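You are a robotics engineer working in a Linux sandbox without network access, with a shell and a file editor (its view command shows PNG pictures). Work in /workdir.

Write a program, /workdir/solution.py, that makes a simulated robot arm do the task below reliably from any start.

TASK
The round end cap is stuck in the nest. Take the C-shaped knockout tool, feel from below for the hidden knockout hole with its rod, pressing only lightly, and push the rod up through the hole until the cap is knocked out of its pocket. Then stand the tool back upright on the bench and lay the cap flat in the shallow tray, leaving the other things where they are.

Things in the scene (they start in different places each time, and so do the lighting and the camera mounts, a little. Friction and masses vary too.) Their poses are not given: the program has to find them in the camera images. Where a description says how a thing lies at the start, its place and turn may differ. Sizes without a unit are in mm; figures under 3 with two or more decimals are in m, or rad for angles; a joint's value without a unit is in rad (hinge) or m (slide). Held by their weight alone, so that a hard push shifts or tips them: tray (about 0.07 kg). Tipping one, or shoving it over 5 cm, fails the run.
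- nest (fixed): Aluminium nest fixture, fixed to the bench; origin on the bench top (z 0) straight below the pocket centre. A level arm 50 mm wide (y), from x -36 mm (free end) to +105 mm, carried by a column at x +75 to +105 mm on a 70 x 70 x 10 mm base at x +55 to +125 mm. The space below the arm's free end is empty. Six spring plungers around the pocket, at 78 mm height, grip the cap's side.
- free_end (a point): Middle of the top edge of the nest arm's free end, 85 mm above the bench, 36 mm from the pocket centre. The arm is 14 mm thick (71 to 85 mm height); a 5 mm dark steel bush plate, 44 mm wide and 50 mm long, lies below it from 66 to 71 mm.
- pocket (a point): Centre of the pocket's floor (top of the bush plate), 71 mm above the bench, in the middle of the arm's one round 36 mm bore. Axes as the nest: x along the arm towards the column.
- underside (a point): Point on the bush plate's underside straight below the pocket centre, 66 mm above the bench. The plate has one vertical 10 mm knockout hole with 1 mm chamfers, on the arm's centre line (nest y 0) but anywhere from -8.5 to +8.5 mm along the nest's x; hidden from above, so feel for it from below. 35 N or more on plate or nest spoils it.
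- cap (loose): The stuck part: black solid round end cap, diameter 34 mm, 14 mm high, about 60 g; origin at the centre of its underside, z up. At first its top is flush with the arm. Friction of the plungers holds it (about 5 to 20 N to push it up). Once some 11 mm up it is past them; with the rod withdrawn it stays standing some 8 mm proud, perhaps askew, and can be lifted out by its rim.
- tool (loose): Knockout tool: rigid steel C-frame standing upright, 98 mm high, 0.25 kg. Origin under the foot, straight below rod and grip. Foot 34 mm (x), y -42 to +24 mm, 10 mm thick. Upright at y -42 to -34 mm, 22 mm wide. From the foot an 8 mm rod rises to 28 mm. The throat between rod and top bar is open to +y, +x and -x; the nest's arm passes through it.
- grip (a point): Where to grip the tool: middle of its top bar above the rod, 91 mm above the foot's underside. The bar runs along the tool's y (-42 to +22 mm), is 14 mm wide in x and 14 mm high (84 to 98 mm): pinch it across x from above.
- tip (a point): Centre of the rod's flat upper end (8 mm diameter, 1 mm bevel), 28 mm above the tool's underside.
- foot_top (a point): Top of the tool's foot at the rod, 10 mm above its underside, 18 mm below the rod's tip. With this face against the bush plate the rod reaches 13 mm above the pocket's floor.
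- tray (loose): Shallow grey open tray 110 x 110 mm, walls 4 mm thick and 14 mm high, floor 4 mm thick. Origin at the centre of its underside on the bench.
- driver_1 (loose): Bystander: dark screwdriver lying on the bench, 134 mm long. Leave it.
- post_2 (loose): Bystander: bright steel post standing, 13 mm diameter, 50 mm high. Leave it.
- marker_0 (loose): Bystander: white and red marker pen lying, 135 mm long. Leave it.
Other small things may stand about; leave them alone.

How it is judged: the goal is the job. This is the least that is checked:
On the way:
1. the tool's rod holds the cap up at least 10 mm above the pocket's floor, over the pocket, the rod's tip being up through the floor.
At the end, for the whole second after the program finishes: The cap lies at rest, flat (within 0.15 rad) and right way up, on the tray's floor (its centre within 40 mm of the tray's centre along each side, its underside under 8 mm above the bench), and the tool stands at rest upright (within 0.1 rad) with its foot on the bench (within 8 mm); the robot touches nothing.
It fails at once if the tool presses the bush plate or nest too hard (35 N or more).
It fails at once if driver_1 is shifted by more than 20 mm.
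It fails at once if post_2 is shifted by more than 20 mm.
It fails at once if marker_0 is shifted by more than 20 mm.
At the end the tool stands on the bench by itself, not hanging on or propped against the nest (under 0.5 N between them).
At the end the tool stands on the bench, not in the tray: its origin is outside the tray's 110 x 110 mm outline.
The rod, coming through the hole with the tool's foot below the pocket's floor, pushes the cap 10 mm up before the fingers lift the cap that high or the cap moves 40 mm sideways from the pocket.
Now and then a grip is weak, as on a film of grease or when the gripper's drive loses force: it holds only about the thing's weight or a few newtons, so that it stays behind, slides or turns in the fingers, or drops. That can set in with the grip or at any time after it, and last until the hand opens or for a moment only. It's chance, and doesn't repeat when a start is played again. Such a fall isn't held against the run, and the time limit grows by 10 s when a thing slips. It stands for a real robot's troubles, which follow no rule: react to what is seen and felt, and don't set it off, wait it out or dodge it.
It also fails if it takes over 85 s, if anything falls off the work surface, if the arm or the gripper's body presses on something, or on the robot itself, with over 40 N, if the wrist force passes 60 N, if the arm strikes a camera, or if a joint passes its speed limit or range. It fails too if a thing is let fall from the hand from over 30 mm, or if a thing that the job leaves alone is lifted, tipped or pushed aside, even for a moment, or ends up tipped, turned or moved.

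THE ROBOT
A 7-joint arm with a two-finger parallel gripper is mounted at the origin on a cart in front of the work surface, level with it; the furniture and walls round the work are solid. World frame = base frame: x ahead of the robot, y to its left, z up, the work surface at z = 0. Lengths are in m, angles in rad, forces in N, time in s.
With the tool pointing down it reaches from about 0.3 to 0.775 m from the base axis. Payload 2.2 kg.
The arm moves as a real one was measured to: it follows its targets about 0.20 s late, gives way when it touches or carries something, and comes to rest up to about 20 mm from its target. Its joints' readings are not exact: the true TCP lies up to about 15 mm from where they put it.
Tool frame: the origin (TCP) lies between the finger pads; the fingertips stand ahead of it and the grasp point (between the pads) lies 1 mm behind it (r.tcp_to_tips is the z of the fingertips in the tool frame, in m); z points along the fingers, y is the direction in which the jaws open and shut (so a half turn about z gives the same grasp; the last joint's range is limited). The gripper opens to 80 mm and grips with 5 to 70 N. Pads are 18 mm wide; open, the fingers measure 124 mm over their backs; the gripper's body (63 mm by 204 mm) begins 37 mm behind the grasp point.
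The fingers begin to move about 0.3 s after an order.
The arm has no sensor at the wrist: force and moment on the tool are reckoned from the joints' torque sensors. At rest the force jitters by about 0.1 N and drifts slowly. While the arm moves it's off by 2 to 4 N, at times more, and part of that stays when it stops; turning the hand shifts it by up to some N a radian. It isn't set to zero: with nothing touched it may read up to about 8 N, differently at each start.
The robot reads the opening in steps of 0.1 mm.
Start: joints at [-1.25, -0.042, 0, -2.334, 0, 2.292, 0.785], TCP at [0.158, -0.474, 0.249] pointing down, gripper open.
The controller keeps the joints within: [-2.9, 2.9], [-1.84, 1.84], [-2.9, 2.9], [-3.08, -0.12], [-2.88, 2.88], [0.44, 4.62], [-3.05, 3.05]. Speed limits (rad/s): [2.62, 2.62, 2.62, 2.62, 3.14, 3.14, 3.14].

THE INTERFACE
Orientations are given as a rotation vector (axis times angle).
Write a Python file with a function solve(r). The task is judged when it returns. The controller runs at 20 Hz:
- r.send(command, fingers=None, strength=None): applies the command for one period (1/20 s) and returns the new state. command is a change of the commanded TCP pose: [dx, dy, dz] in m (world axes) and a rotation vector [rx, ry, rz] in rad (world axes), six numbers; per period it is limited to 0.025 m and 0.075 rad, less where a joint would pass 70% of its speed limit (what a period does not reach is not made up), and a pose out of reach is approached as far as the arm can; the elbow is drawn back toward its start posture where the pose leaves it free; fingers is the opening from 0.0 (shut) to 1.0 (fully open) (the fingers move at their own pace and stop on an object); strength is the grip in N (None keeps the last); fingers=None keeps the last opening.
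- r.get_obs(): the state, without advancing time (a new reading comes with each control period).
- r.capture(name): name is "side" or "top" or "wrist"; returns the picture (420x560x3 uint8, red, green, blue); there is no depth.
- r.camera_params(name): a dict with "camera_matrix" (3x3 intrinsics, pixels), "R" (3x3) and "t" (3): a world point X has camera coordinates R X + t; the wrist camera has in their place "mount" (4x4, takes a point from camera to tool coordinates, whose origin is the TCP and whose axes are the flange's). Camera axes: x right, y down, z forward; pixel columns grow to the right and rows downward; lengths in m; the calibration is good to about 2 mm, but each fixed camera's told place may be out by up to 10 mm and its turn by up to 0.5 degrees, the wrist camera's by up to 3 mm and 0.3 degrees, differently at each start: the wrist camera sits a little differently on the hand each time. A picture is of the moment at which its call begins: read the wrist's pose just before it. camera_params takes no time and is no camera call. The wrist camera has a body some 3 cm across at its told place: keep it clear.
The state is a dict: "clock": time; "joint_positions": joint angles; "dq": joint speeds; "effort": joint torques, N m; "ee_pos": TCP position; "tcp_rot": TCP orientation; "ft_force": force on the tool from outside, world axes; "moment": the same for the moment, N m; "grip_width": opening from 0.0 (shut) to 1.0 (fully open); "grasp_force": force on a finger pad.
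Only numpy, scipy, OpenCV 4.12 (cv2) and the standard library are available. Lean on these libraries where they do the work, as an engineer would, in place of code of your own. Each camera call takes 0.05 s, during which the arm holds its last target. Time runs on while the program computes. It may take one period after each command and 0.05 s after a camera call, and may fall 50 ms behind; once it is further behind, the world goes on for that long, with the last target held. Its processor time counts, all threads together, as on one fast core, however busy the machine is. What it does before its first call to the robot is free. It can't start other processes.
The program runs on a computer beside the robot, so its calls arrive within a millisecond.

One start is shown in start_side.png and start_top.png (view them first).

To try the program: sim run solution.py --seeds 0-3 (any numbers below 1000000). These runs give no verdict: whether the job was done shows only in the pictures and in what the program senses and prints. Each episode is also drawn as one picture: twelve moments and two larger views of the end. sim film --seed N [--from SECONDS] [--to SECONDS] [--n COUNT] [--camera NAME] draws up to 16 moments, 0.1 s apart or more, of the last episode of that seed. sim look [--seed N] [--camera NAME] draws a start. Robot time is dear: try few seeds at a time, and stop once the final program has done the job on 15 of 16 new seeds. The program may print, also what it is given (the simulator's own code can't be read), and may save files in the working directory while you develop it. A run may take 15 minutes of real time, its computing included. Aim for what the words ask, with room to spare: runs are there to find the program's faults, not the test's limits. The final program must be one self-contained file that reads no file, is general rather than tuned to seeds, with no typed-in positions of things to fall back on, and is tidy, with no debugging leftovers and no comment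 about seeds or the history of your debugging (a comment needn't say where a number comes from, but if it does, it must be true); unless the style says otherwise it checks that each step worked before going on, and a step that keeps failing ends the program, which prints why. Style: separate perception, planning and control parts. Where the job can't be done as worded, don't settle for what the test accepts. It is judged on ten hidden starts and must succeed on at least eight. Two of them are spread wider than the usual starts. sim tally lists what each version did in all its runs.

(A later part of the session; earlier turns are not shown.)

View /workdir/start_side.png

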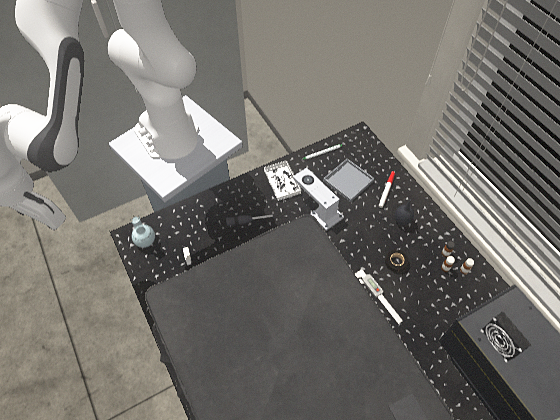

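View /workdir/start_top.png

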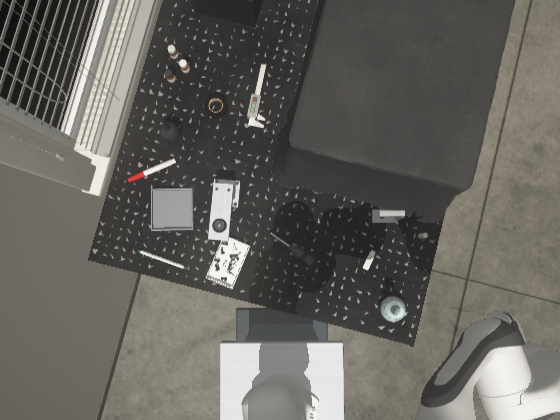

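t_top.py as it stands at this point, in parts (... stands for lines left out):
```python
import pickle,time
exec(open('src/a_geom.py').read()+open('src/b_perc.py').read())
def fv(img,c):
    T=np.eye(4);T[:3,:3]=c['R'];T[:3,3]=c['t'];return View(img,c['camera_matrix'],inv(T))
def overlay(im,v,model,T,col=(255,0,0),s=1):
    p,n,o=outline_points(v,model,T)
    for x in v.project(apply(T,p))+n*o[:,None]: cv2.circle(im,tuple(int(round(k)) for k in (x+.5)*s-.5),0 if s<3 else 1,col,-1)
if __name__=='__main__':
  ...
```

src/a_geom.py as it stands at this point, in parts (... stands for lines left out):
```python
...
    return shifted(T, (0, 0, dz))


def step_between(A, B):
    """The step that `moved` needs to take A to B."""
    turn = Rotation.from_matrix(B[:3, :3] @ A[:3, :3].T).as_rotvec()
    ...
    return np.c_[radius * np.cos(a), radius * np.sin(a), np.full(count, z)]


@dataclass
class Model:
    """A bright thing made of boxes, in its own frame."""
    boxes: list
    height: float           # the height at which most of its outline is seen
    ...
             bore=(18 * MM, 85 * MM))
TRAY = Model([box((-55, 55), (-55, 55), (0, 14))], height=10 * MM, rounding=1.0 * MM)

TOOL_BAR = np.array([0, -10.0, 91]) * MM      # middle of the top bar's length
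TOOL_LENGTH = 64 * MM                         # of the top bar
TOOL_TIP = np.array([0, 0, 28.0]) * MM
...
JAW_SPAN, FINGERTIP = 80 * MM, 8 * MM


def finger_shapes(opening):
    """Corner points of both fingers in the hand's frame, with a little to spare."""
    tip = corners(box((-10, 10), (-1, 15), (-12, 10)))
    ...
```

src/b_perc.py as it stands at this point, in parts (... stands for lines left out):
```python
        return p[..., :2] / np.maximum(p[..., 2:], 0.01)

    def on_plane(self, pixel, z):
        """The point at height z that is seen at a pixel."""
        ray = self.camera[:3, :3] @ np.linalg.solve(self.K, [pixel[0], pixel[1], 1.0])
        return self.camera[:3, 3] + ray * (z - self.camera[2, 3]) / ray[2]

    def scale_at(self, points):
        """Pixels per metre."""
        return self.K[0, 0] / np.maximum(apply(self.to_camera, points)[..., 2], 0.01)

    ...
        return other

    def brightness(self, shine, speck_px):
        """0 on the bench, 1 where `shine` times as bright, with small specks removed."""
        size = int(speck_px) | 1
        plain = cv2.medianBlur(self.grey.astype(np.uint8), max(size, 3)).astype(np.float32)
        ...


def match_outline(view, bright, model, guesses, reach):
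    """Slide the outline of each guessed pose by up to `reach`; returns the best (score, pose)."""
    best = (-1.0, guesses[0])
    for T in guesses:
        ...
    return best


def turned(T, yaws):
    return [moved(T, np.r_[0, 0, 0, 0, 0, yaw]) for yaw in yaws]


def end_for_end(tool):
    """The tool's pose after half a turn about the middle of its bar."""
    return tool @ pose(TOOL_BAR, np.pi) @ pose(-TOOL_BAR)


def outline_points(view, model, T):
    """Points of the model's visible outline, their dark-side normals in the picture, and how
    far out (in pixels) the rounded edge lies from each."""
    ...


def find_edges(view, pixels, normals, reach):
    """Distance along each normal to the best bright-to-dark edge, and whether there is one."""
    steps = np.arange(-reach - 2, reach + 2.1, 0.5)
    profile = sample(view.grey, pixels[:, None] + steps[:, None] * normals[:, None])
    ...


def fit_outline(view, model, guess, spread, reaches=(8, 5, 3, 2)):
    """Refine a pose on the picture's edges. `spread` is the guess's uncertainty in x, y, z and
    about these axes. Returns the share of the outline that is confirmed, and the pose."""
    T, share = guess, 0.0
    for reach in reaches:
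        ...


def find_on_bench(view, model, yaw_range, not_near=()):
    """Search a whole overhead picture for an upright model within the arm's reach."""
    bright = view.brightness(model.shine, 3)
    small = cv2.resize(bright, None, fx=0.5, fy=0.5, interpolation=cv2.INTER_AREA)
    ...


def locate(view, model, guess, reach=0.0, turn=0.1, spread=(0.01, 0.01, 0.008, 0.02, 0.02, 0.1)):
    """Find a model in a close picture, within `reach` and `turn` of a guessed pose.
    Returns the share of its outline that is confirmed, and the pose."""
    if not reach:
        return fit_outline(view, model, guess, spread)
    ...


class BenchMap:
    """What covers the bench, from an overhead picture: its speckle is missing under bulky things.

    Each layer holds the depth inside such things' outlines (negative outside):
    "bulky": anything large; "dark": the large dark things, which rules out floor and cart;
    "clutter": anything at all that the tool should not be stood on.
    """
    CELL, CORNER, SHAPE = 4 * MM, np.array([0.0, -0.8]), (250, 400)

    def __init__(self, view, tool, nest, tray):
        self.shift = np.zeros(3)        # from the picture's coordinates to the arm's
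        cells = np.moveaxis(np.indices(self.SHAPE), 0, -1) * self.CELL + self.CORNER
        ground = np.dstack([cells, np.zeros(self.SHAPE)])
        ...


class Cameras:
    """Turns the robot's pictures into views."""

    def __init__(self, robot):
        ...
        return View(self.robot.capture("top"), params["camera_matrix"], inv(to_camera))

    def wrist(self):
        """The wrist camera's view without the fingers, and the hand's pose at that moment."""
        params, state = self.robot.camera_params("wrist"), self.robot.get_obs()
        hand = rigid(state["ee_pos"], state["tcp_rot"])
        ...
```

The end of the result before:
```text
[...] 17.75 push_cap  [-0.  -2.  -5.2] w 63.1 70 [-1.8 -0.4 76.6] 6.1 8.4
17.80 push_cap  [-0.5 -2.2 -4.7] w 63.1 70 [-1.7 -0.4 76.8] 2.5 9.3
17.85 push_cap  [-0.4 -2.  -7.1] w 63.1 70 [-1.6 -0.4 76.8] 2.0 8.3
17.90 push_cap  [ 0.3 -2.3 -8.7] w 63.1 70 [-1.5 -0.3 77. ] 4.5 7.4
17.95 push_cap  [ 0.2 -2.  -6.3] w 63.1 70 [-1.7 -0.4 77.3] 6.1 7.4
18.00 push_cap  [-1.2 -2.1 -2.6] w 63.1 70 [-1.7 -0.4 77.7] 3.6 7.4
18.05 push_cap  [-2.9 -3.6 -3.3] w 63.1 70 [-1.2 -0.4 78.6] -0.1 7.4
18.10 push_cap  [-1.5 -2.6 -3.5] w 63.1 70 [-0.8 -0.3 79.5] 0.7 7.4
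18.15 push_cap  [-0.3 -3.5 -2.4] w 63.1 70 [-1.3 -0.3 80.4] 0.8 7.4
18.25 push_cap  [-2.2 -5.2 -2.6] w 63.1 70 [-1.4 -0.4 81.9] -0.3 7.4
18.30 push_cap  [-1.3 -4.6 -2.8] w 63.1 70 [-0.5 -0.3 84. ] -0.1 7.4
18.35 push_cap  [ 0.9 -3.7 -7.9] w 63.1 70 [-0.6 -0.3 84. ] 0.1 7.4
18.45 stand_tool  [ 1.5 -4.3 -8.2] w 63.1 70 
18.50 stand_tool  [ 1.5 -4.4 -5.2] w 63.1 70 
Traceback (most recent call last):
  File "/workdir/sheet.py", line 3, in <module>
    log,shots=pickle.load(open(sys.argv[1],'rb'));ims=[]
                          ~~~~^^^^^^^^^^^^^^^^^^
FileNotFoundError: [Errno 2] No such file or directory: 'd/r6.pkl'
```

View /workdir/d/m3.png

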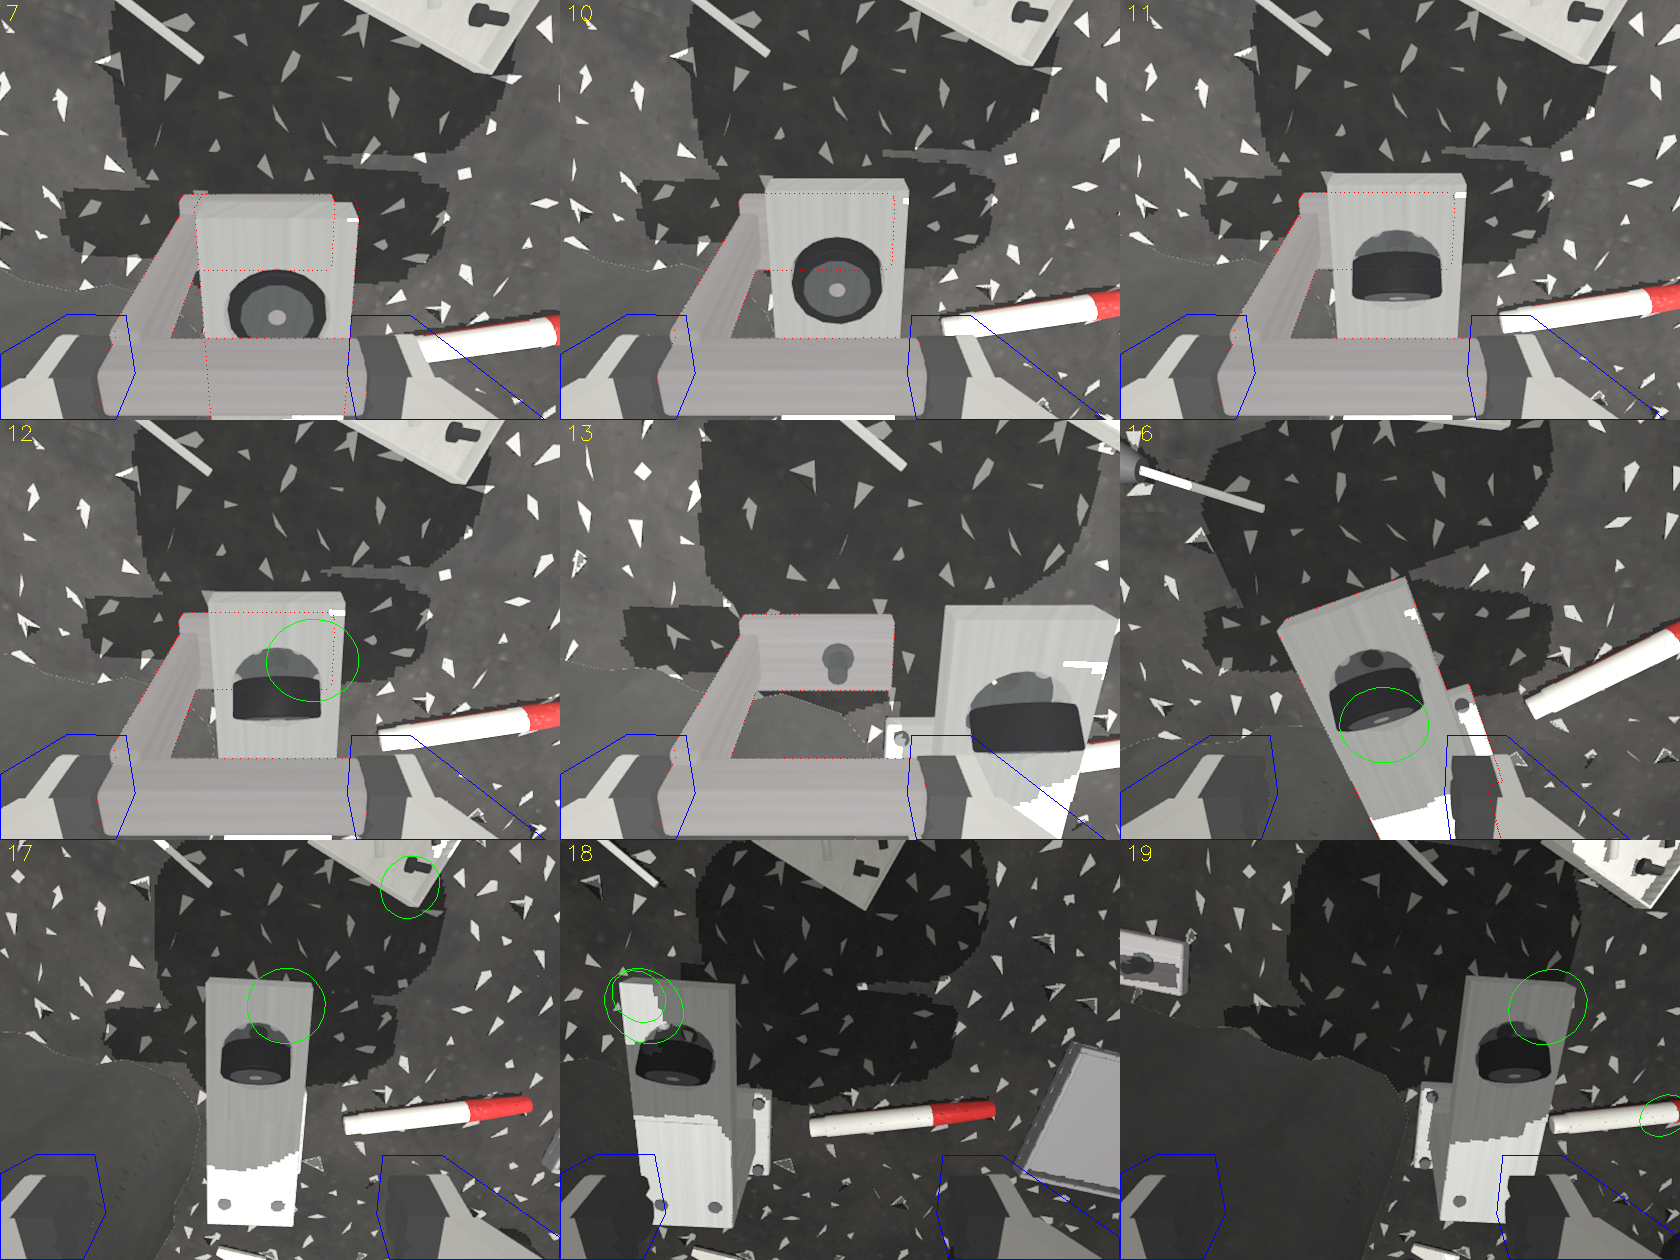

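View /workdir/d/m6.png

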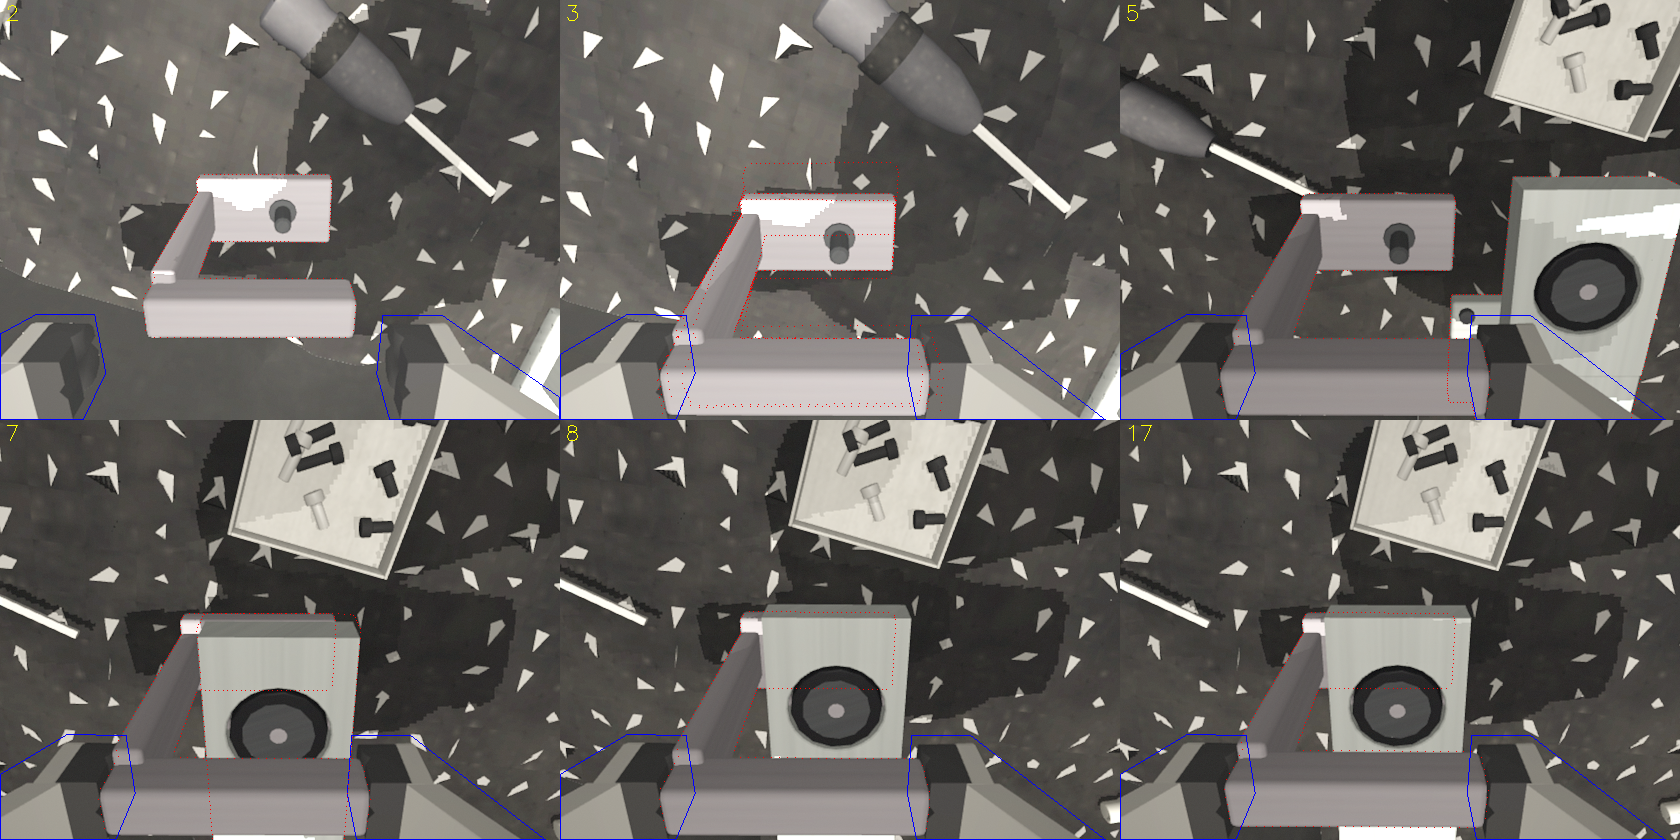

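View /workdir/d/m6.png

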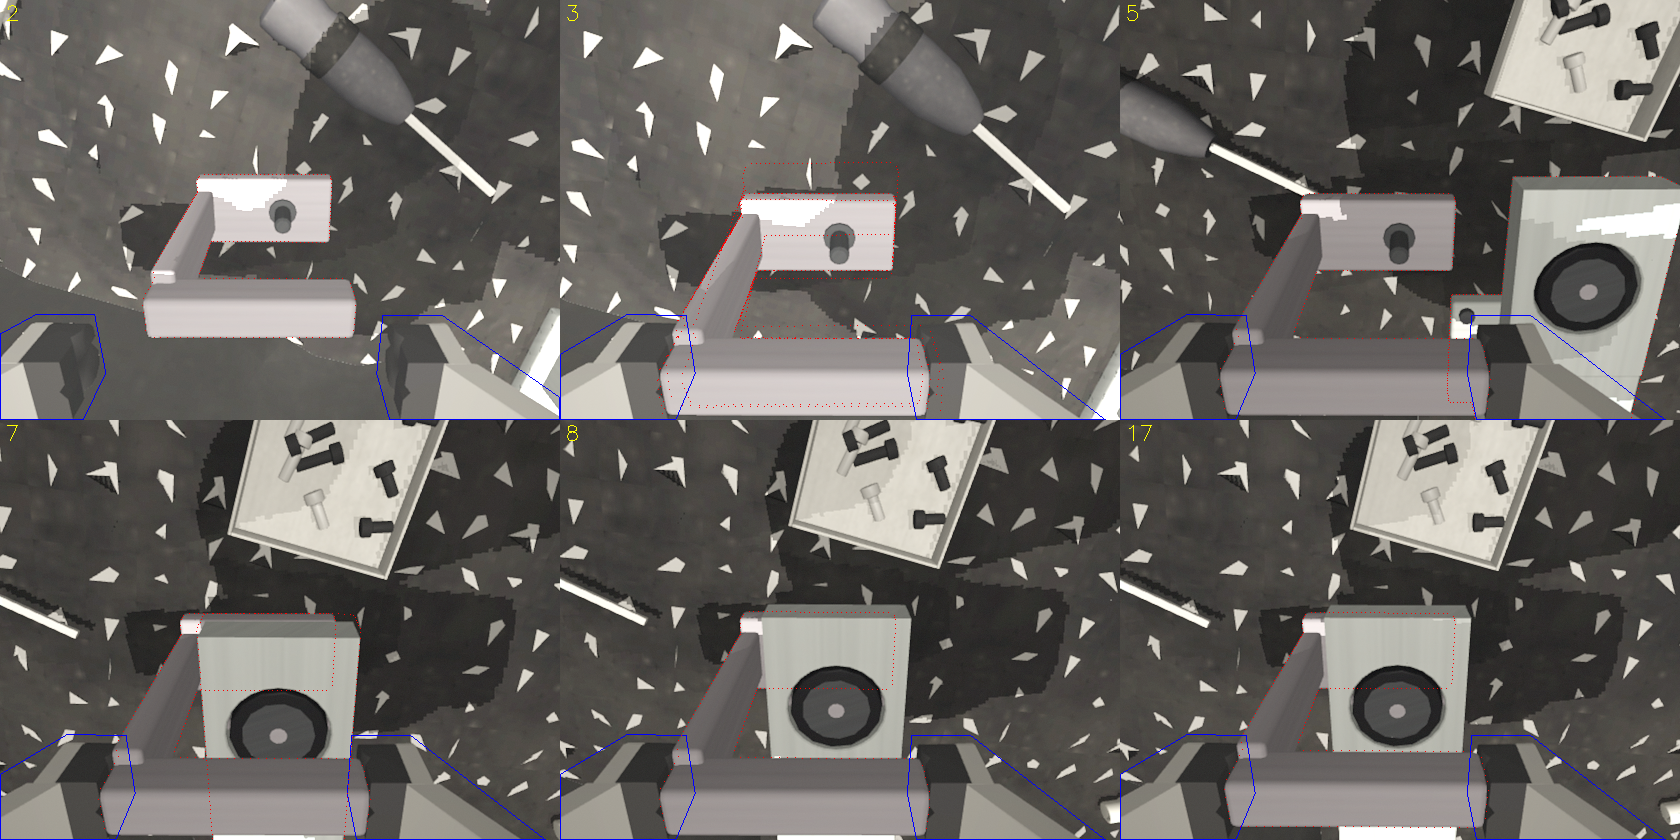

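```bash
cd /workdir; python3 - <<'E'
s=open('src/a_geom.py').read()
a=s.index("@dataclass");b=s.index("TOOL_BAR =")
s=s[:a]+s[b:]
open('src/a_geom.py','w').write(s)
E
cat > src/b_perc.py <<'E'

# ======================================================================================
# Perception
# ======================================================================================

OUTLINE_SEEN = 0.55     # least share of an outline that counts as a sighting


def sample(image, pixels, outside=0.0):
    at = np.moveaxis(pixels[..., ::-1], -1, 0)
    return ndimage.map_coordinates(image, at, order=1, cval=outside, output=np.float32)


class View:
    """One picture, the pose of its camera, and what is known to be in the way."""

    def __init__(self, image, K, camera):
        self.K, self.camera, self.to_camera = K, camera, inv(camera)
        self.grey = cv2.cvtColor(image, cv2.COLOR_RGB2GRAY).astype(np.float32)
        self.bench_level = float(np.percentile(self.grey[60:-60:3, 100:-100:3], 35))
        self.hidden = self.mask([])
        self.backdrop, self.backdrop_top = self.hidden, -np.inf

    def project(self, points):
        p = apply(self.to_camera, points) @ self.K.T
        return p[..., :2] / np.maximum(p[..., 2:], 0.01)

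    def on_plane(self, pixel, z):
        """The point at height z that is seen at a pixel."""
        ray = self.camera[:3, :3] @ np.linalg.solve(self.K, [pixel[0], pixel[1], 1.0])
        return self.camera[:3, 3] + ray * (z - self.camera[2, 3]) / ray[2]

    def scale_at(self, points):
        """Pixels per metre."""
        return self.K[0, 0] / np.maximum(apply(self.to_camera, points)[..., 2], 0.01)

    def mask(self, shapes, origin=(0, 0), size=None):
        """The pixels covered by convex shapes, in the picture or in a window of it."""
        canvas = np.zeros(self.grey.shape if size is None else size[::-1], np.uint8)
        for points in shapes:
            hull = cv2.convexHull(np.round((self.project(points) - origin) * 16).astype(np.int32))
            cv2.fillConvexPoly(canvas, hull, 1, shift=4)
        return canvas

    def window(self, points, margin):
        """Top left corner and size of a window round some points."""
        pixels = self.project(points)
        origin = np.floor(pixels.min(0)).astype(int) - margin
        return origin, np.minimum(np.ceil(pixels.max(0)).astype(int) + margin - origin, 900)

    def without(self, shapes):
        """The same view, with what these shapes cover set aside."""
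        other = copy(self)
        other.hidden = self.hidden | self.mask(shapes)
        return other

    def around(self, nest):
        """The same view, knowing that the nest hides what is below it and backs what is above."""
        other = copy(self)
        other.backdrop = self.mask(NEST.shapes(nest))
        other.backdrop_top = apply(nest, [0, 0, NEST_TOP - 3 * MM])[2]
        return other

    def brightness(self, shine, speck_px):
        """0 on the bench, 1 where `shine` times as bright, with small specks removed."""
        plain = cv2.medianBlur(self.grey.astype(np.uint8), speck_px).astype(np.float32)
        out = np.clip((plain / self.bench_level - 1.25) / (shine - 1.25), 0, 1)
        out[(self.hidden | self.backdrop) > 0] = 0.5
        return out

    def normals(self, T, points, along, across):
        """Unit normals in the picture of edges that run `along`, on the side of `across`."""
        pixels = self.project(apply(T, points))
        tangent = self.project(apply(T, points + along * MM)) - pixels
        normals = tangent[:, ::-1] * [1, -1] / (np.linalg.norm(tangent, axis=1)[:, None] + 1e-9)
        side = np.sum(normals * (self.project(apply(T, points + across)) - pixels), axis=1)
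        return normals * np.sign(side)[:, None]


def balanced(light, dark):
    """A kernel that gives the mean over one mask less the mean over another."""
    return (light / max(light.sum(), 1) - dark / max(dark.sum(), 1)).astype(np.float32)


def surroundings(mask, margin):
    return cv2.dilate(mask, np.ones((2 * margin + 1,) * 2, np.uint8)) - mask


@dataclass
class BoxModel:
    """A bright thing made of boxes, in its own frame."""
    boxes: list
    height: float           # the height at which most of its outline is seen
    rounding: float = 0.0   # radius of the boxes' edges
    shine: float = 2.0      # roughly how many times brighter than the bench it is
    bore: float = None      # radius of a dark disc about the z axis, at `height`

    def shapes(self, T):
        return [apply(T, corners(b)) for b in self.boxes]

    def template(self, view, T):
        """A kernel that scores 1 on this outline, and its top left corner in the picture."""
        margin = max(3, int(8 * MM * view.scale_at(T[:3, 3])))
        window = view.window(np.vstack(self.shapes(T)), margin)
        inside = view.mask(self.shapes(T), *window)
        if not self.bore:
            return balanced(inside, surroundings(inside, margin)), window[0]
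        disc, collar = (view.mask([apply(T, ring(radius, self.height))], *window)
                        for radius in (self.bore, self.bore + 6 * MM))
        return (balanced(inside & ~disc, surroundings(inside, margin))
                + balanced(collar & ~disc, disc)) / 2, window[0]

    def edges(self, view, T):
        """Points of the visible outline, their normals towards the dark side, how many pixels
        further out the rounded edge lies, and whether either side may be the darker."""
        eye = apply(inv(T), view.camera[:3, 3])
        points, along, outward = [], [], []
        for b in self.boxes:
            core = b + np.array([[1], [-1]]) * self.rounding
            facing = np.array([eye < core[0], eye > core[1]])
            for k, side_i, side_j in product(range(3), (0, 1), (0, 1)):
                i, j = (k + 1) % 3, (k + 2) % 3
                if facing[side_i, i] == facing[side_j, j]:
                    continue
                count = max(2, int((core[1, k] - core[0, k]) / (2 * MM)))
                edge = np.zeros((count, 3))
                edge[:, k] = np.linspace(core[0, k] + MM, core[1, k] - MM, count)
                edge[:, i], edge[:, j] = core[side_i, i], core[side_j, j]
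                points.append(edge)
                along.append(np.tile(np.eye(3)[k], (count, 1)))
                outward.append(0.1 * (edge - core.mean(0)))
        points = np.vstack(points)
        normals = view.normals(T, points, np.vstack(along), np.vstack(outward))
        world = apply(T, points)
        pixels, offsets = view.project(world), self.rounding * view.scale_at(world)
        probes = (pixels + normals * (offsets * 1.5 + 3)[:, None], pixels - 3 * normals)
        keep = sample(view.mask(self.shapes(T)), probes[0], outside=1) < 0.5
        keep &= sum(sample(view.hidden, p, outside=1) for p in probes) == 0
        backed = sum(sample(view.backdrop, p) for p in probes) > 0
        keep &= ~backed | (world[:, 2] > view.backdrop_top)
        return points[keep], normals[keep], offsets[keep], backed[keep]


@dataclass
class CapModel:
    """The black cap, with a grey disc and a bright dot on top; in a nest, its rim shows too."""
    nest: np.ndarray = None
    height = CAP_HEIGHT / 2
    DISC, DOT = 12 * MM, 3 * MM

    def template(self, view, T):
        body = apply(T, np.vstack([ring(CAP_RADIUS, 0), ring(CAP_RADIUS, CAP_HEIGHT)]))
        margin = max(2, int(3 * MM * view.scale_at(T[:3, 3])))
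        window = view.window(body, margin)
        inside = view.mask([body], *window)
        disc, dot = (view.mask([apply(T, ring(r, CAP_HEIGHT))], *window) * self.top_seen(view, T)
                     for r in (self.DISC, self.DOT))
        rim = inside & ~disc
        kernel = balanced(surroundings(inside, margin), rim)
        if disc.any():
            kernel = 0.7 * kernel + 0.3 * balanced(disc, rim) + 0.15 * balanced(dot, disc)
        return kernel, window[0]

    @staticmethod
    def top_seen(view, T):
        eye = apply(inv(T), view.camera[:3, 3]) - [0, 0, CAP_HEIGHT]
        return int(eye[2] > 0.12 * np.linalg.norm(eye))

    def edges(self, view, T):
        parts = []      # points, direction of the edge, direction of its dark side
        for radius, count in ((self.DISC, 30), (self.DOT, 14)) * self.top_seen(view, T):
            radial = ring(1.0, 0.0, count)
            parts.append((ring(radius, CAP_HEIGHT, count), np.cross([0, 0, 1], radial), radial))
        if self.nest is not None:
            eye, radial = apply(inv(T), view.camera[:3, 3]), ring(1.0, 0.0, 48)
            near = radial @ eye > CAP_RADIUS
            for z, up, face_seen in ((0.0, 1, eye[2] < 0), (CAP_HEIGHT, -1, eye[2] > CAP_HEIGHT)):
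                rim = radial[near != face_seen]
                parts.append((rim * CAP_RADIUS + [0, 0, z], np.cross([0, 0, 1], rim),
                              np.array([0, 0, up]) - rim))
        if not parts:
            return np.zeros((0, 3)), np.zeros((0, 2)), np.zeros(0), np.zeros(0, bool)
        points, along, across = map(np.vstack, zip(*parts))
        world = apply(T, points)
        pixels = view.project(world)
        keep = sample(view.hidden, pixels, outside=1) == 0
        if self.nest is not None:
            mouth = view.mask([apply(self.nest, ring(NEST.bore - MM, NEST_TOP))])
            keep &= (apply(inv(self.nest), world)[:, 2] > NEST_TOP) | (sample(mouth, pixels) > 0.9)
        normals = view.normals(T, points, along, across * MM)[keep]
        return points[keep], normals, np.zeros(len(normals)), np.zeros(len(normals), bool)


TOOL = BoxModel([box((-17, 17), (-42, 24), (0, 10)), box((-11, 11), (-42, -34), (8, 85)),
                 box((-7, 7), (-42, 22), (84, 98))], height=60 * MM, rounding=1.5 * MM)
NEST = BoxModel([box((-36, 105), (-25, 25), (71, 85)), box((75, 105), (-25, 25), (10, 71)),
                 box((55, 125), (-35, 35), (0, 10))], height=NEST_TOP, shine=3.2, bore=18 * MM)
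TRAY = BoxModel([box((-55, 55), (-55, 55), (0, 14))], height=10 * MM, rounding=1.0 * MM)


def match_outline(view, bright, model, guesses, reach):
    """Slide the outline of each guessed pose by up to `reach`; returns the best (score, pose)."""
    best = (-np.inf, guesses[0])
    for T in guesses:
        anchor = apply(T, [0, 0, model.height])
        kernel, origin = model.template(view, T)
        slack = int(reach * view.scale_at(anchor)) + 1
        shift = np.float32([[1, 0, slack - origin[0]], [0, 1, slack - origin[1]]])
        size = (kernel.shape[1] + 2 * slack, kernel.shape[0] + 2 * slack)
        window = cv2.warpAffine(bright, shift, size, flags=cv2.INTER_NEAREST, borderValue=0.5)
        _, score, _, at = cv2.minMaxLoc(cv2.matchTemplate(window, kernel, cv2.TM_CCORR))
        if score > best[0]:
            found = view.on_plane(view.project(anchor) + np.array(at) - slack, anchor[2])
            best = (score, shifted(T, found - anchor))
    return best


def find_edges(view, pixels, normals, either, reach):
    """Distance along each normal to the best bright-to-dark edge, and whether there is one."""
    steps = np.arange(-reach - 2, reach + 2.1, 0.5)
    profile = sample(view.grey, pixels[:, None] + steps[:, None] * normals[:, None])
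    drop = profile[:, :-4] - profile[:, 4:]
    drop[either] = np.abs(drop[either])
    contrast = drop / (profile[:, :-4] + profile[:, 4:] + 10)
    at = steps[2:-2]
    peak = (np.minimum(contrast, 0.45) * (1 - 0.5 * (at / (reach + 1)) ** 2)).argmax(1)
    weights = np.maximum(drop, 0) ** 2 * (np.abs(at - at[peak][:, None]) <= 1.5) + 1e-9
    return (weights * at).sum(1) / weights.sum(1), contrast[np.arange(len(peak)), peak] > 0.05


def fit_outline(view, model, guess, spread, reaches=(8, 5, 3, 2)):
    """Refine a pose on the picture's edges. `spread` is the guess's uncertainty in x, y, z and
    about these axes. Returns the share of the outline that is confirmed, and the pose."""
    T, share = guess, 0.0
    for reach in reaches:
        points, normals, offsets, either = model.edges(view, T)
        if len(points) < 12:
            return 0.0, guess
        pixels = view.project(apply(T, points))
        distance, found = find_edges(view, pixels + normals * offsets[:, None], normals, either, reach)
        slopes = np.stack([np.sum(normals * (view.project(apply(moved(T, d), points)) - pixels), 1)
                           for d in np.eye(6) * 1e-4], 1) / 1e-4
        prior, step = np.diag(1 / np.asarray(spread)), np.zeros(6)
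        pull = prior @ step_between(T, guess)
        for width in (reach, reach / 2, max(reach / 4, 0.6), max(reach / 4, 0.6)):
            w = 0.5 * found / np.sqrt(1 + ((distance - slopes @ step) / width) ** 4)
            step = np.linalg.lstsq(np.vstack([slopes * w[:, None], prior]),
                                   np.r_[distance * w, pull], rcond=None)[0]
        T = moved(T, step)
        share = float(np.mean(found & (np.abs(distance - slopes @ step) < 1.2)))
    return share, T


def best(sightings):
    return max(sightings, key=lambda sighting: sighting[0], default=(0.0, None))


def find_on_bench(view, model, yaw_range, not_near=()):
    """Search a whole overhead picture for an upright model within the arm's reach."""
    bright = view.brightness(model.shine, 3)
    small = cv2.resize(bright, None, fx=0.5, fy=0.5, interpolation=cv2.INTER_AREA)
    below = view.camera[:3, 3] * [1, 1, 0]
    anchor = view.project(below + [0, 0, model.height])
    yaws = np.arange(0, yaw_range, np.radians(15))
    main_part = replace(model, boxes=model.boxes[:1])
    scores = []
    for yaw in yaws:
        kernel, origin = main_part.template(view, pose(below, yaw))
        kernel = 4 * cv2.resize(kernel, None, fx=0.5, fy=0.5, interpolation=cv2.INTER_AREA)
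        centre = np.clip((anchor - origin) / 2, 0, np.array(kernel.shape[::-1]) - 1).astype(int)
        scores.append(cv2.filter2D(small, -1, kernel, anchor=tuple(map(int, centre))))
    score, best_yaw = np.max(scores, 0), yaws[np.argmax(scores, 0)]
    rows, cols = np.nonzero((score == ndimage.maximum_filter(score, 11)) & (score > 0.25))
    sightings = []
    for i in np.argsort(-score[rows, cols]):
        xy = view.on_plane((2 * cols[i] + 0.5, 2 * rows[i] + 0.5), model.height)[:2]
        in_reach = 0.25 < np.hypot(*xy) < 0.82 and xy[0] > 0.1
        if not in_reach or any(np.linalg.norm(xy - at) < radius for at, radius in not_near):
            continue
        start = pose((*xy, 0), best_yaw[rows[i], cols[i]])
        turns = [turn + flip for turn in (-0.2, -0.1, 0, 0.1, 0.2) for flip in (0, np.pi)]
        match, T = match_outline(view, bright, model, turned(start, turns), 25 * MM)
        share, T = fit_outline(view, model, T, (0.01, 0.01, 1e-5, 1e-5, 1e-5, 0.2), (2, 2))
        sightings.append((match + 0.5 * share, T))
        if len(sightings) == 6:
            break
    return best(sightings)


def locate(view, model, guess, reach, turn=0.1):
    """Find a model in a close picture, within `reach` and `turn` of a guessed pose.
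    Returns the share of its outline that is confirmed, and the pose."""
    bright = view.brightness(model.shine, 7)
    yaws = np.linspace(-turn, turn, 1 + 2 * round(turn / 0.1))
    _, T = match_outline(view, bright, model, turned(guess, yaws), reach)
    if reach > 20 * MM:
        _, T = match_outline(view, bright, model, turned(T, (-0.05, 0, 0.05)), 10 * MM)
    return fit_outline(view, model, T, (0.01, 0.01, 0.008, 0.02, 0.02, 0.1), (14, 10, 6, 4, 3, 2))


def locate_held_tool(view, expected):
    """The tool in the fingers, where it may have slid or swung. Returns the share of its outline
    that is confirmed, its pose, and by how many pixels its outline has moved."""
    spread = (0.003, 0.0015, 0.004, 0.015, 0.08, 0.06)
    share, tool = fit_outline(view, TOOL, expected, spread)
    if share < 0.8:
        guesses = [raised(expected, -drop * MM) for drop in (3, 6, 10)]
        guesses += [expected @ rigid(TOOL_BAR, (0, swing, 0)) @ pose(-TOOL_BAR) for swing in (-0.12, 0.12)]
        other_share, other = best(fit_outline(view, TOOL, T, spread) for T in guesses)
        if other_share > share + 0.08:
            share, tool = other_share, other
    points, normals, *_ = TOOL.edges(view, expected)
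    motion = view.project(apply(tool, points)) - view.project(apply(expected, points))
    return share, tool, np.percentile(np.r_[0, np.abs(np.sum(motion * normals, 1))], 92)


def locate_cap_in_nest(view, nest):
    """The cap in or on the pocket, however askew. Returns the share confirmed, and its pose."""
    model = CapModel(nest)
    bright = np.log(view.grey + 5) / 2
    sightings = []
    for pitch, roll in product(np.radians(np.arange(-60, 61, 15)), np.radians([-20, 0, 20])):
        guess = nest @ rigid((0, 0, NEST_TOP + 2 * MM), (roll, pitch, 0)) @ pose((0, 0, -model.height))
        sightings.append(match_outline(view, bright, model, [guess], 12 * MM))
    sightings.sort(key=lambda sighting: -sighting[0])
    return best(fit_outline(view, model, T, (0.005, 0.005, 0.006, 0.3, 0.3, 0.3), (7, 5, 4, 3, 2))
                for _, T in sightings[:4])


def locate_flat_cap(view, near, reach):
    """The cap lying right way up within `reach` of a point of the surface under it.
    Returns the share of its markings that is confirmed, and its pose."""
    model, half, size = CapModel(), 15, int(reach / MM)
    r = np.hypot(*np.mgrid[-half:half + 1, -half:half + 1]) * MM
    pattern = np.log(np.select([r < model.DOT, r < model.DISC], [170, 80], 30)).astype(np.float32)
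    grid = np.moveaxis(np.mgrid[-half - size:half + size + 1, -half - size:half + size + 1], 0, -1)
    plane = np.dstack([grid * MM, np.zeros(grid.shape[:2])]) + near
    patch = np.log(sample(view.grey, view.project(plane + [0, 0, CAP_HEIGHT]), view.bench_level) + 5)
    score = cv2.matchTemplate(patch, pattern, cv2.TM_CCOEFF_NORMED, mask=np.float32(r <= half * MM))
    score[~(np.abs(score) <= 1)] = 0
    peaks = np.argwhere((score == ndimage.maximum_filter(score, 15)) & (score > 0.45))
    peaks = sorted(peaks, key=lambda at: -score[tuple(at)])[:8]
    return best(fit_outline(view, model, pose(plane[row + half, col + half]),
                            (0.003, 0.003, 0.003, 0.05, 0.05, 0.05), (3, 2, 2)) for row, col in peaks)


class BenchMap:
    """What covers the bench, from an overhead picture: its speckle is missing under bulky things.

    Each layer holds the depth inside such things' outlines (negative outside):
    "bulky": anything large; "dark": the large dark things, which leaves out the floor;
    "clutter": anything at all that the tool should not be stood on.
    """
    CELL, CORNER, SHAPE = 4 * MM, np.array([0.0, -0.8]), (250, 400)

    def __init__(self, view, tool, nest, tray):
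        self.shift = np.zeros(3)        # from the picture's coordinates to the arm's
        cells = np.moveaxis(np.indices(self.SHAPE), 0, -1) * self.CELL + self.CORNER
        ground = np.dstack([cells, np.zeros(self.SHAPE)])
        pixels = view.project(ground)

        def on_ground(mask):
            return sample(mask.astype(np.uint8), pixels) > 0.3

        def grown(mask):
            return ndimage.distance_transform_edt(~mask) * self.CELL < 24 * MM

        grey = view.grey.astype(np.uint8)
        background = cv2.medianBlur(grey, 9).astype(np.float32)
        dark = background < 1.7 * view.bench_level
        specks = dark & (view.grey > 1.5 * background + 8)
        tool_mask = cv2.dilate(view.mask(TOOL.shapes(tool)), np.ones((7, 7), np.uint8)) > 0
        known = view.mask(TRAY.shapes(tray) + NEST.shapes(nest)) > 0
        to_speck = ndimage.distance_transform_edt(~(specks | tool_mask | known))
        bare = sample(to_speck, pixels, outside=100) / view.scale_at(ground) > 28 * MM
        bulky = grown(bare) | on_ground(view.mask([p * [1, 1, 0] for p in NEST.shapes(nest)]))

        _, labels, stats, _ = cv2.connectedComponentsWithStats(specks.astype(np.uint8))
        streaks = specks & (stats[:, 2:4].max(1) > 11)[labels]
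        small = (streaks | (cv2.medianBlur(grey, 7) > 1.3 * view.bench_level)) & ~tool_mask
        self.layers = {
            "bulky": self.depths(bulky),
            "dark": self.depths(grown(ndimage.binary_opening(bare & on_ground(dark), np.ones((7, 7))))),
            "clutter": self.depths(bulky | on_ground(small | known))}

    def depths(self, covered):
        distance = ndimage.distance_transform_edt
        return self.CELL * (distance(covered) - distance(~covered))

    def depth(self, layer, points):
        at = ((np.asarray(points) - self.shift)[:, :2] - self.CORNER) / self.CELL
        return ndimage.map_coordinates(self.layers[layer], at.T, order=1, mode="nearest")


class Cameras:
    """Turns the robot's pictures into views."""

    def __init__(self, robot):
        self.robot = robot

    def overhead(self):
        params = self.robot.camera_params("top")
        to_camera = pose(params["t"])
        to_camera[:3, :3] = params["R"]
        return View(self.robot.capture("top"), params["camera_matrix"], inv(to_camera))

    def wrist(self):
        """The wrist camera's view without the fingers, and the hand's pose at that moment."""
        params, state = self.robot.camera_params("wrist"), self.robot.get_obs()
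        hand = rigid(state["ee_pos"], state["tcp_rot"])
        view = View(self.robot.capture("wrist"), params["camera_matrix"], hand @ params["mount"])
        fingers = finger_shapes(state["grip_width"] * JAW_SPAN)
        return view.without([apply(hand, f) for f in fingers]), hand

E
python3 - <<'E'
s=open('/workdir/src/a_geom.py').read()
s=s.replace('''def step_between''','''def turned(T, yaws):
    return [moved(T, np.r_[0, 0, 0, 0, 0, yaw]) for yaw in yaws]


def step_between''')
s=s.replace('''def finger_shapes''','''def end_for_end(tool):
    """The tool's pose after half a turn about the middle of its bar."""
    return tool @ pose(TOOL_BAR, np.pi) @ pose(-TOOL_BAR)


def finger_shapes''')
open('/workdir/src/a_geom.py','w').write(s)
s=open('/workdir/t_top.py').read().replace("p,n,o=outline_points(v,model,T)","p,n,o,_=model.edges(v,T)");open('/workdir/t_top.py','w').write(s)
E
cat > t_cap.py <<'E'
from t_top import *
np.set_printoptions(suppress=True,linewidth=200,precision=1)
ims=[]
for seed,ks in ((3,(0,10,11,12,16,17)),(1,(0,13,15,16,17,29,33)),(2,(0,12,16)),(4,(0,12,16)),(7,(0,11,12,16)),(5,(0,))):
    log,shots=pickle.load(open(f'd/r{seed}.pkl','rb'))
    N=[T for m,T in shots[0][4] if m=='NEST'][0]
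    for k in ks:
        img,K,cam,hid,fits=shots[k];v=View(img,K,cam);v.hidden=hid
        tl=[T for m,T in fits if m=='TOOL']
        vv=v.without(TOOL.shapes(tl[0])[1:]) if tl else v
        sh,n=fit_outline(vv,NEST,N,(.003,.003,.003,.01,.01,.02))
        t=time.process_time();s,C=locate_cap_in_nest(vv,n);t=time.process_time()-t
        L=inv(n)@C;print(seed,k,'%.2f %.2f'%(sh,s),L[:3,3]*1e3-[0,0,71],'axis',np.degrees(np.arcsin(L[:2,2])),'top',apply(L,[0,0,.014])*1e3,'%.2fs'%t)
        im=cv2.resize(img,None,fx=2,fy=2);overlay(im,vv,CapModel(n),C,s=2);c=(v.project(apply(n,[0,0,.085]))*2).astype(int);im=cv2.getRectSubPix(im,(280,280),(float(c[0]),float(c[1])));cv2.putText(im,f'{seed}/{k}',(5,20),0,.7,(255,255,0));ims.append(im)
cv2.imwrite('d/m.png',np.vstack([np.hstack(ims[i:i+6]) for i in range(0,24,6)])[...,::-1])
for seed,ks in ((1,(35,)),(2,(18,)),(4,(18,)),(7,(18,)),(3,(17,18,19,24))):
    log,shots=pickle.load(open(f'd/r{seed}.pkl','rb'))
    for k in ks:
        img,K,cam,hid,fits=shots[k];v=View(img,K,cam);v.hidden=hid;c=v.on_plane((280,250),.01)
        print(seed,k,[round(locate_flat_cap(v,c+[0,0,z],.16)[0],2) for z in (0,.08)])
E
python3 t_cap.py; python3 t_top.py | cut -c1-100
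```

```bash
cd /workdir; python3 t_cap.py >/dev/null; cp d/m.png d/mc.png
```

View /workdir/d/mc.png

```text
3 0 0.92 0.67 [-5.9  0.5  7.4] axis [ 7.1 -0.8] top [-4.2  0.3 92.3] 0.06s
3 10 0.91 0.59 [-3.2 -0.8  7.8] axis [7.  2.8] top [-1.5 -0.2 92.7] 0.06s
3 11 0.91 1.00 [-2.1 -0.2  8.7] axis [48.8  1.1] top [ 8.4  0.1 88.9] 0.06s
3 12 0.93 0.97 [-0.7 -0.2  9.6] axis [52.6  1.5] top [10.4  0.2 89.1] 0.06s
3 16 0.93 0.71 [-2.2 -0.8 10. ] axis [50.1  0.2] top [ 8.5 -0.8 90. ] 0.06s
3 17 0.76 0.86 [-2.1 -0.4  8.4] axis [50.4  0.9] top [ 8.7 -0.2 88.3] 0.05s
1 0 0.92 0.84 [-4.7  0.3  6.2] axis [5.3 3.4] top [-3.4  1.1 91.1] 0.05s
1 13 0.93 0.69 [-4.8 -1.   5.6] axis [6.4 4.3] top [-3.2  0.  90.5] 0.06s
1 15 0.89 0.65 [ 1.  -0.1  2.9] axis [1.9 0.7] top [ 1.5  0.1 87.9] 0.06s
1 16 0.90 0.83 [0.3 0.6 9.7] axis [42.8 -4.2] top [ 9.8 -0.5 90.9] 0.06s
1 17 0.89 0.62 [0.7 0.5 8.1] axis [ 3.3 -1. ] top [ 1.5  0.2 93.1] 0.06s
1 29 0.89 0.62 [0.9 0.  8.7] axis [-0.4  0.8] top [ 0.8  0.2 93.7] 0.06s
1 33 0.89 0.67 [-0.4 -0.   7.4] axis [ 1.5 -0. ] top [-0.1 -0.  92.3] 0.06s
2 0 0.90 0.76 [-2.5  1.2  2.9] axis [ 2.5 -3.3] top [-1.9  0.4 87.9] 0.05s
2 12 0.96 0.67 [ 2.8 -1.   8.3] axis [-11.1  -4. ] top [ 0.1 -2.  93. ] 0.06s
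2 16 0.94 0.69 [ 1.5 -2.   6.3] axis [-0.2  1.9] top [ 1.5 -1.5 91.3] 0.06s
4 0 0.91 0.94 [-5.4  0.6  8.1] axis [2.5 0. ] top [-4.8  0.6 93.1] 0.05s
4 12 0.97 0.68 [0.8 0.3 9.4] axis [-11.   -3.5] top [-1.9 -0.5 94.1] 0.06s
4 16 0.94 0.68 [-0.2 -0.9  7.6] axis [1.5 0.1] top [ 0.2 -0.8 92.6] 0.06s
7 0 0.94 0.71 [-5.5  0.6  6.9] axis [ 6.5 -0.4] top [-3.9  0.6 91.8] 0.05s
7 11 0.97 0.62 [ 0.8 -0.2  7.9] axis [ 5.1 -0.9] top [ 2.  -0.5 92.8] 0.06s
7 12 0.96 0.62 [ 0.2 -0.3  8.9] axis [3.1 0.4] top [ 0.9 -0.2 93.9] 0.06s
7 16 0.92 0.62 [-0.1 -1.5  6.8] axis [9.8 3.5] top [ 2.3 -0.7 91.6] 0.06s
5 0 0.91 0.75 [-5.6  0.6  7.3] axis [ 6.9 -0.4] top [-3.9  0.5 92.2] 0.05s
1 35 [1.0, 0.2]
2 18 [1.0, 0.23]
4 18 [1.0, 0.17]
7 18 [1.0, 0.25]
3 17 [0.27, 0.25]
3 18 [0.35, 0.21]
3 19 [0.34, 0.27]
3 24 [0.5, 0.26]
0 1.19 (0.521 0.167 -0.30) | 1.30 (0.460 0.320 0.21) | 1.24 (0.467 -0.137 0.18) q7 -2.83 0.42 s 53.0
Traceback (most recent call last):
  File "/workdir/t_top.py", line 17, in <module>
    B=BulkMap(v,[(TRAY,Y),(TOOL,T),(NEST,N)])
      ^^^^^^^
NameError: name 'BulkMap' is not defined
```

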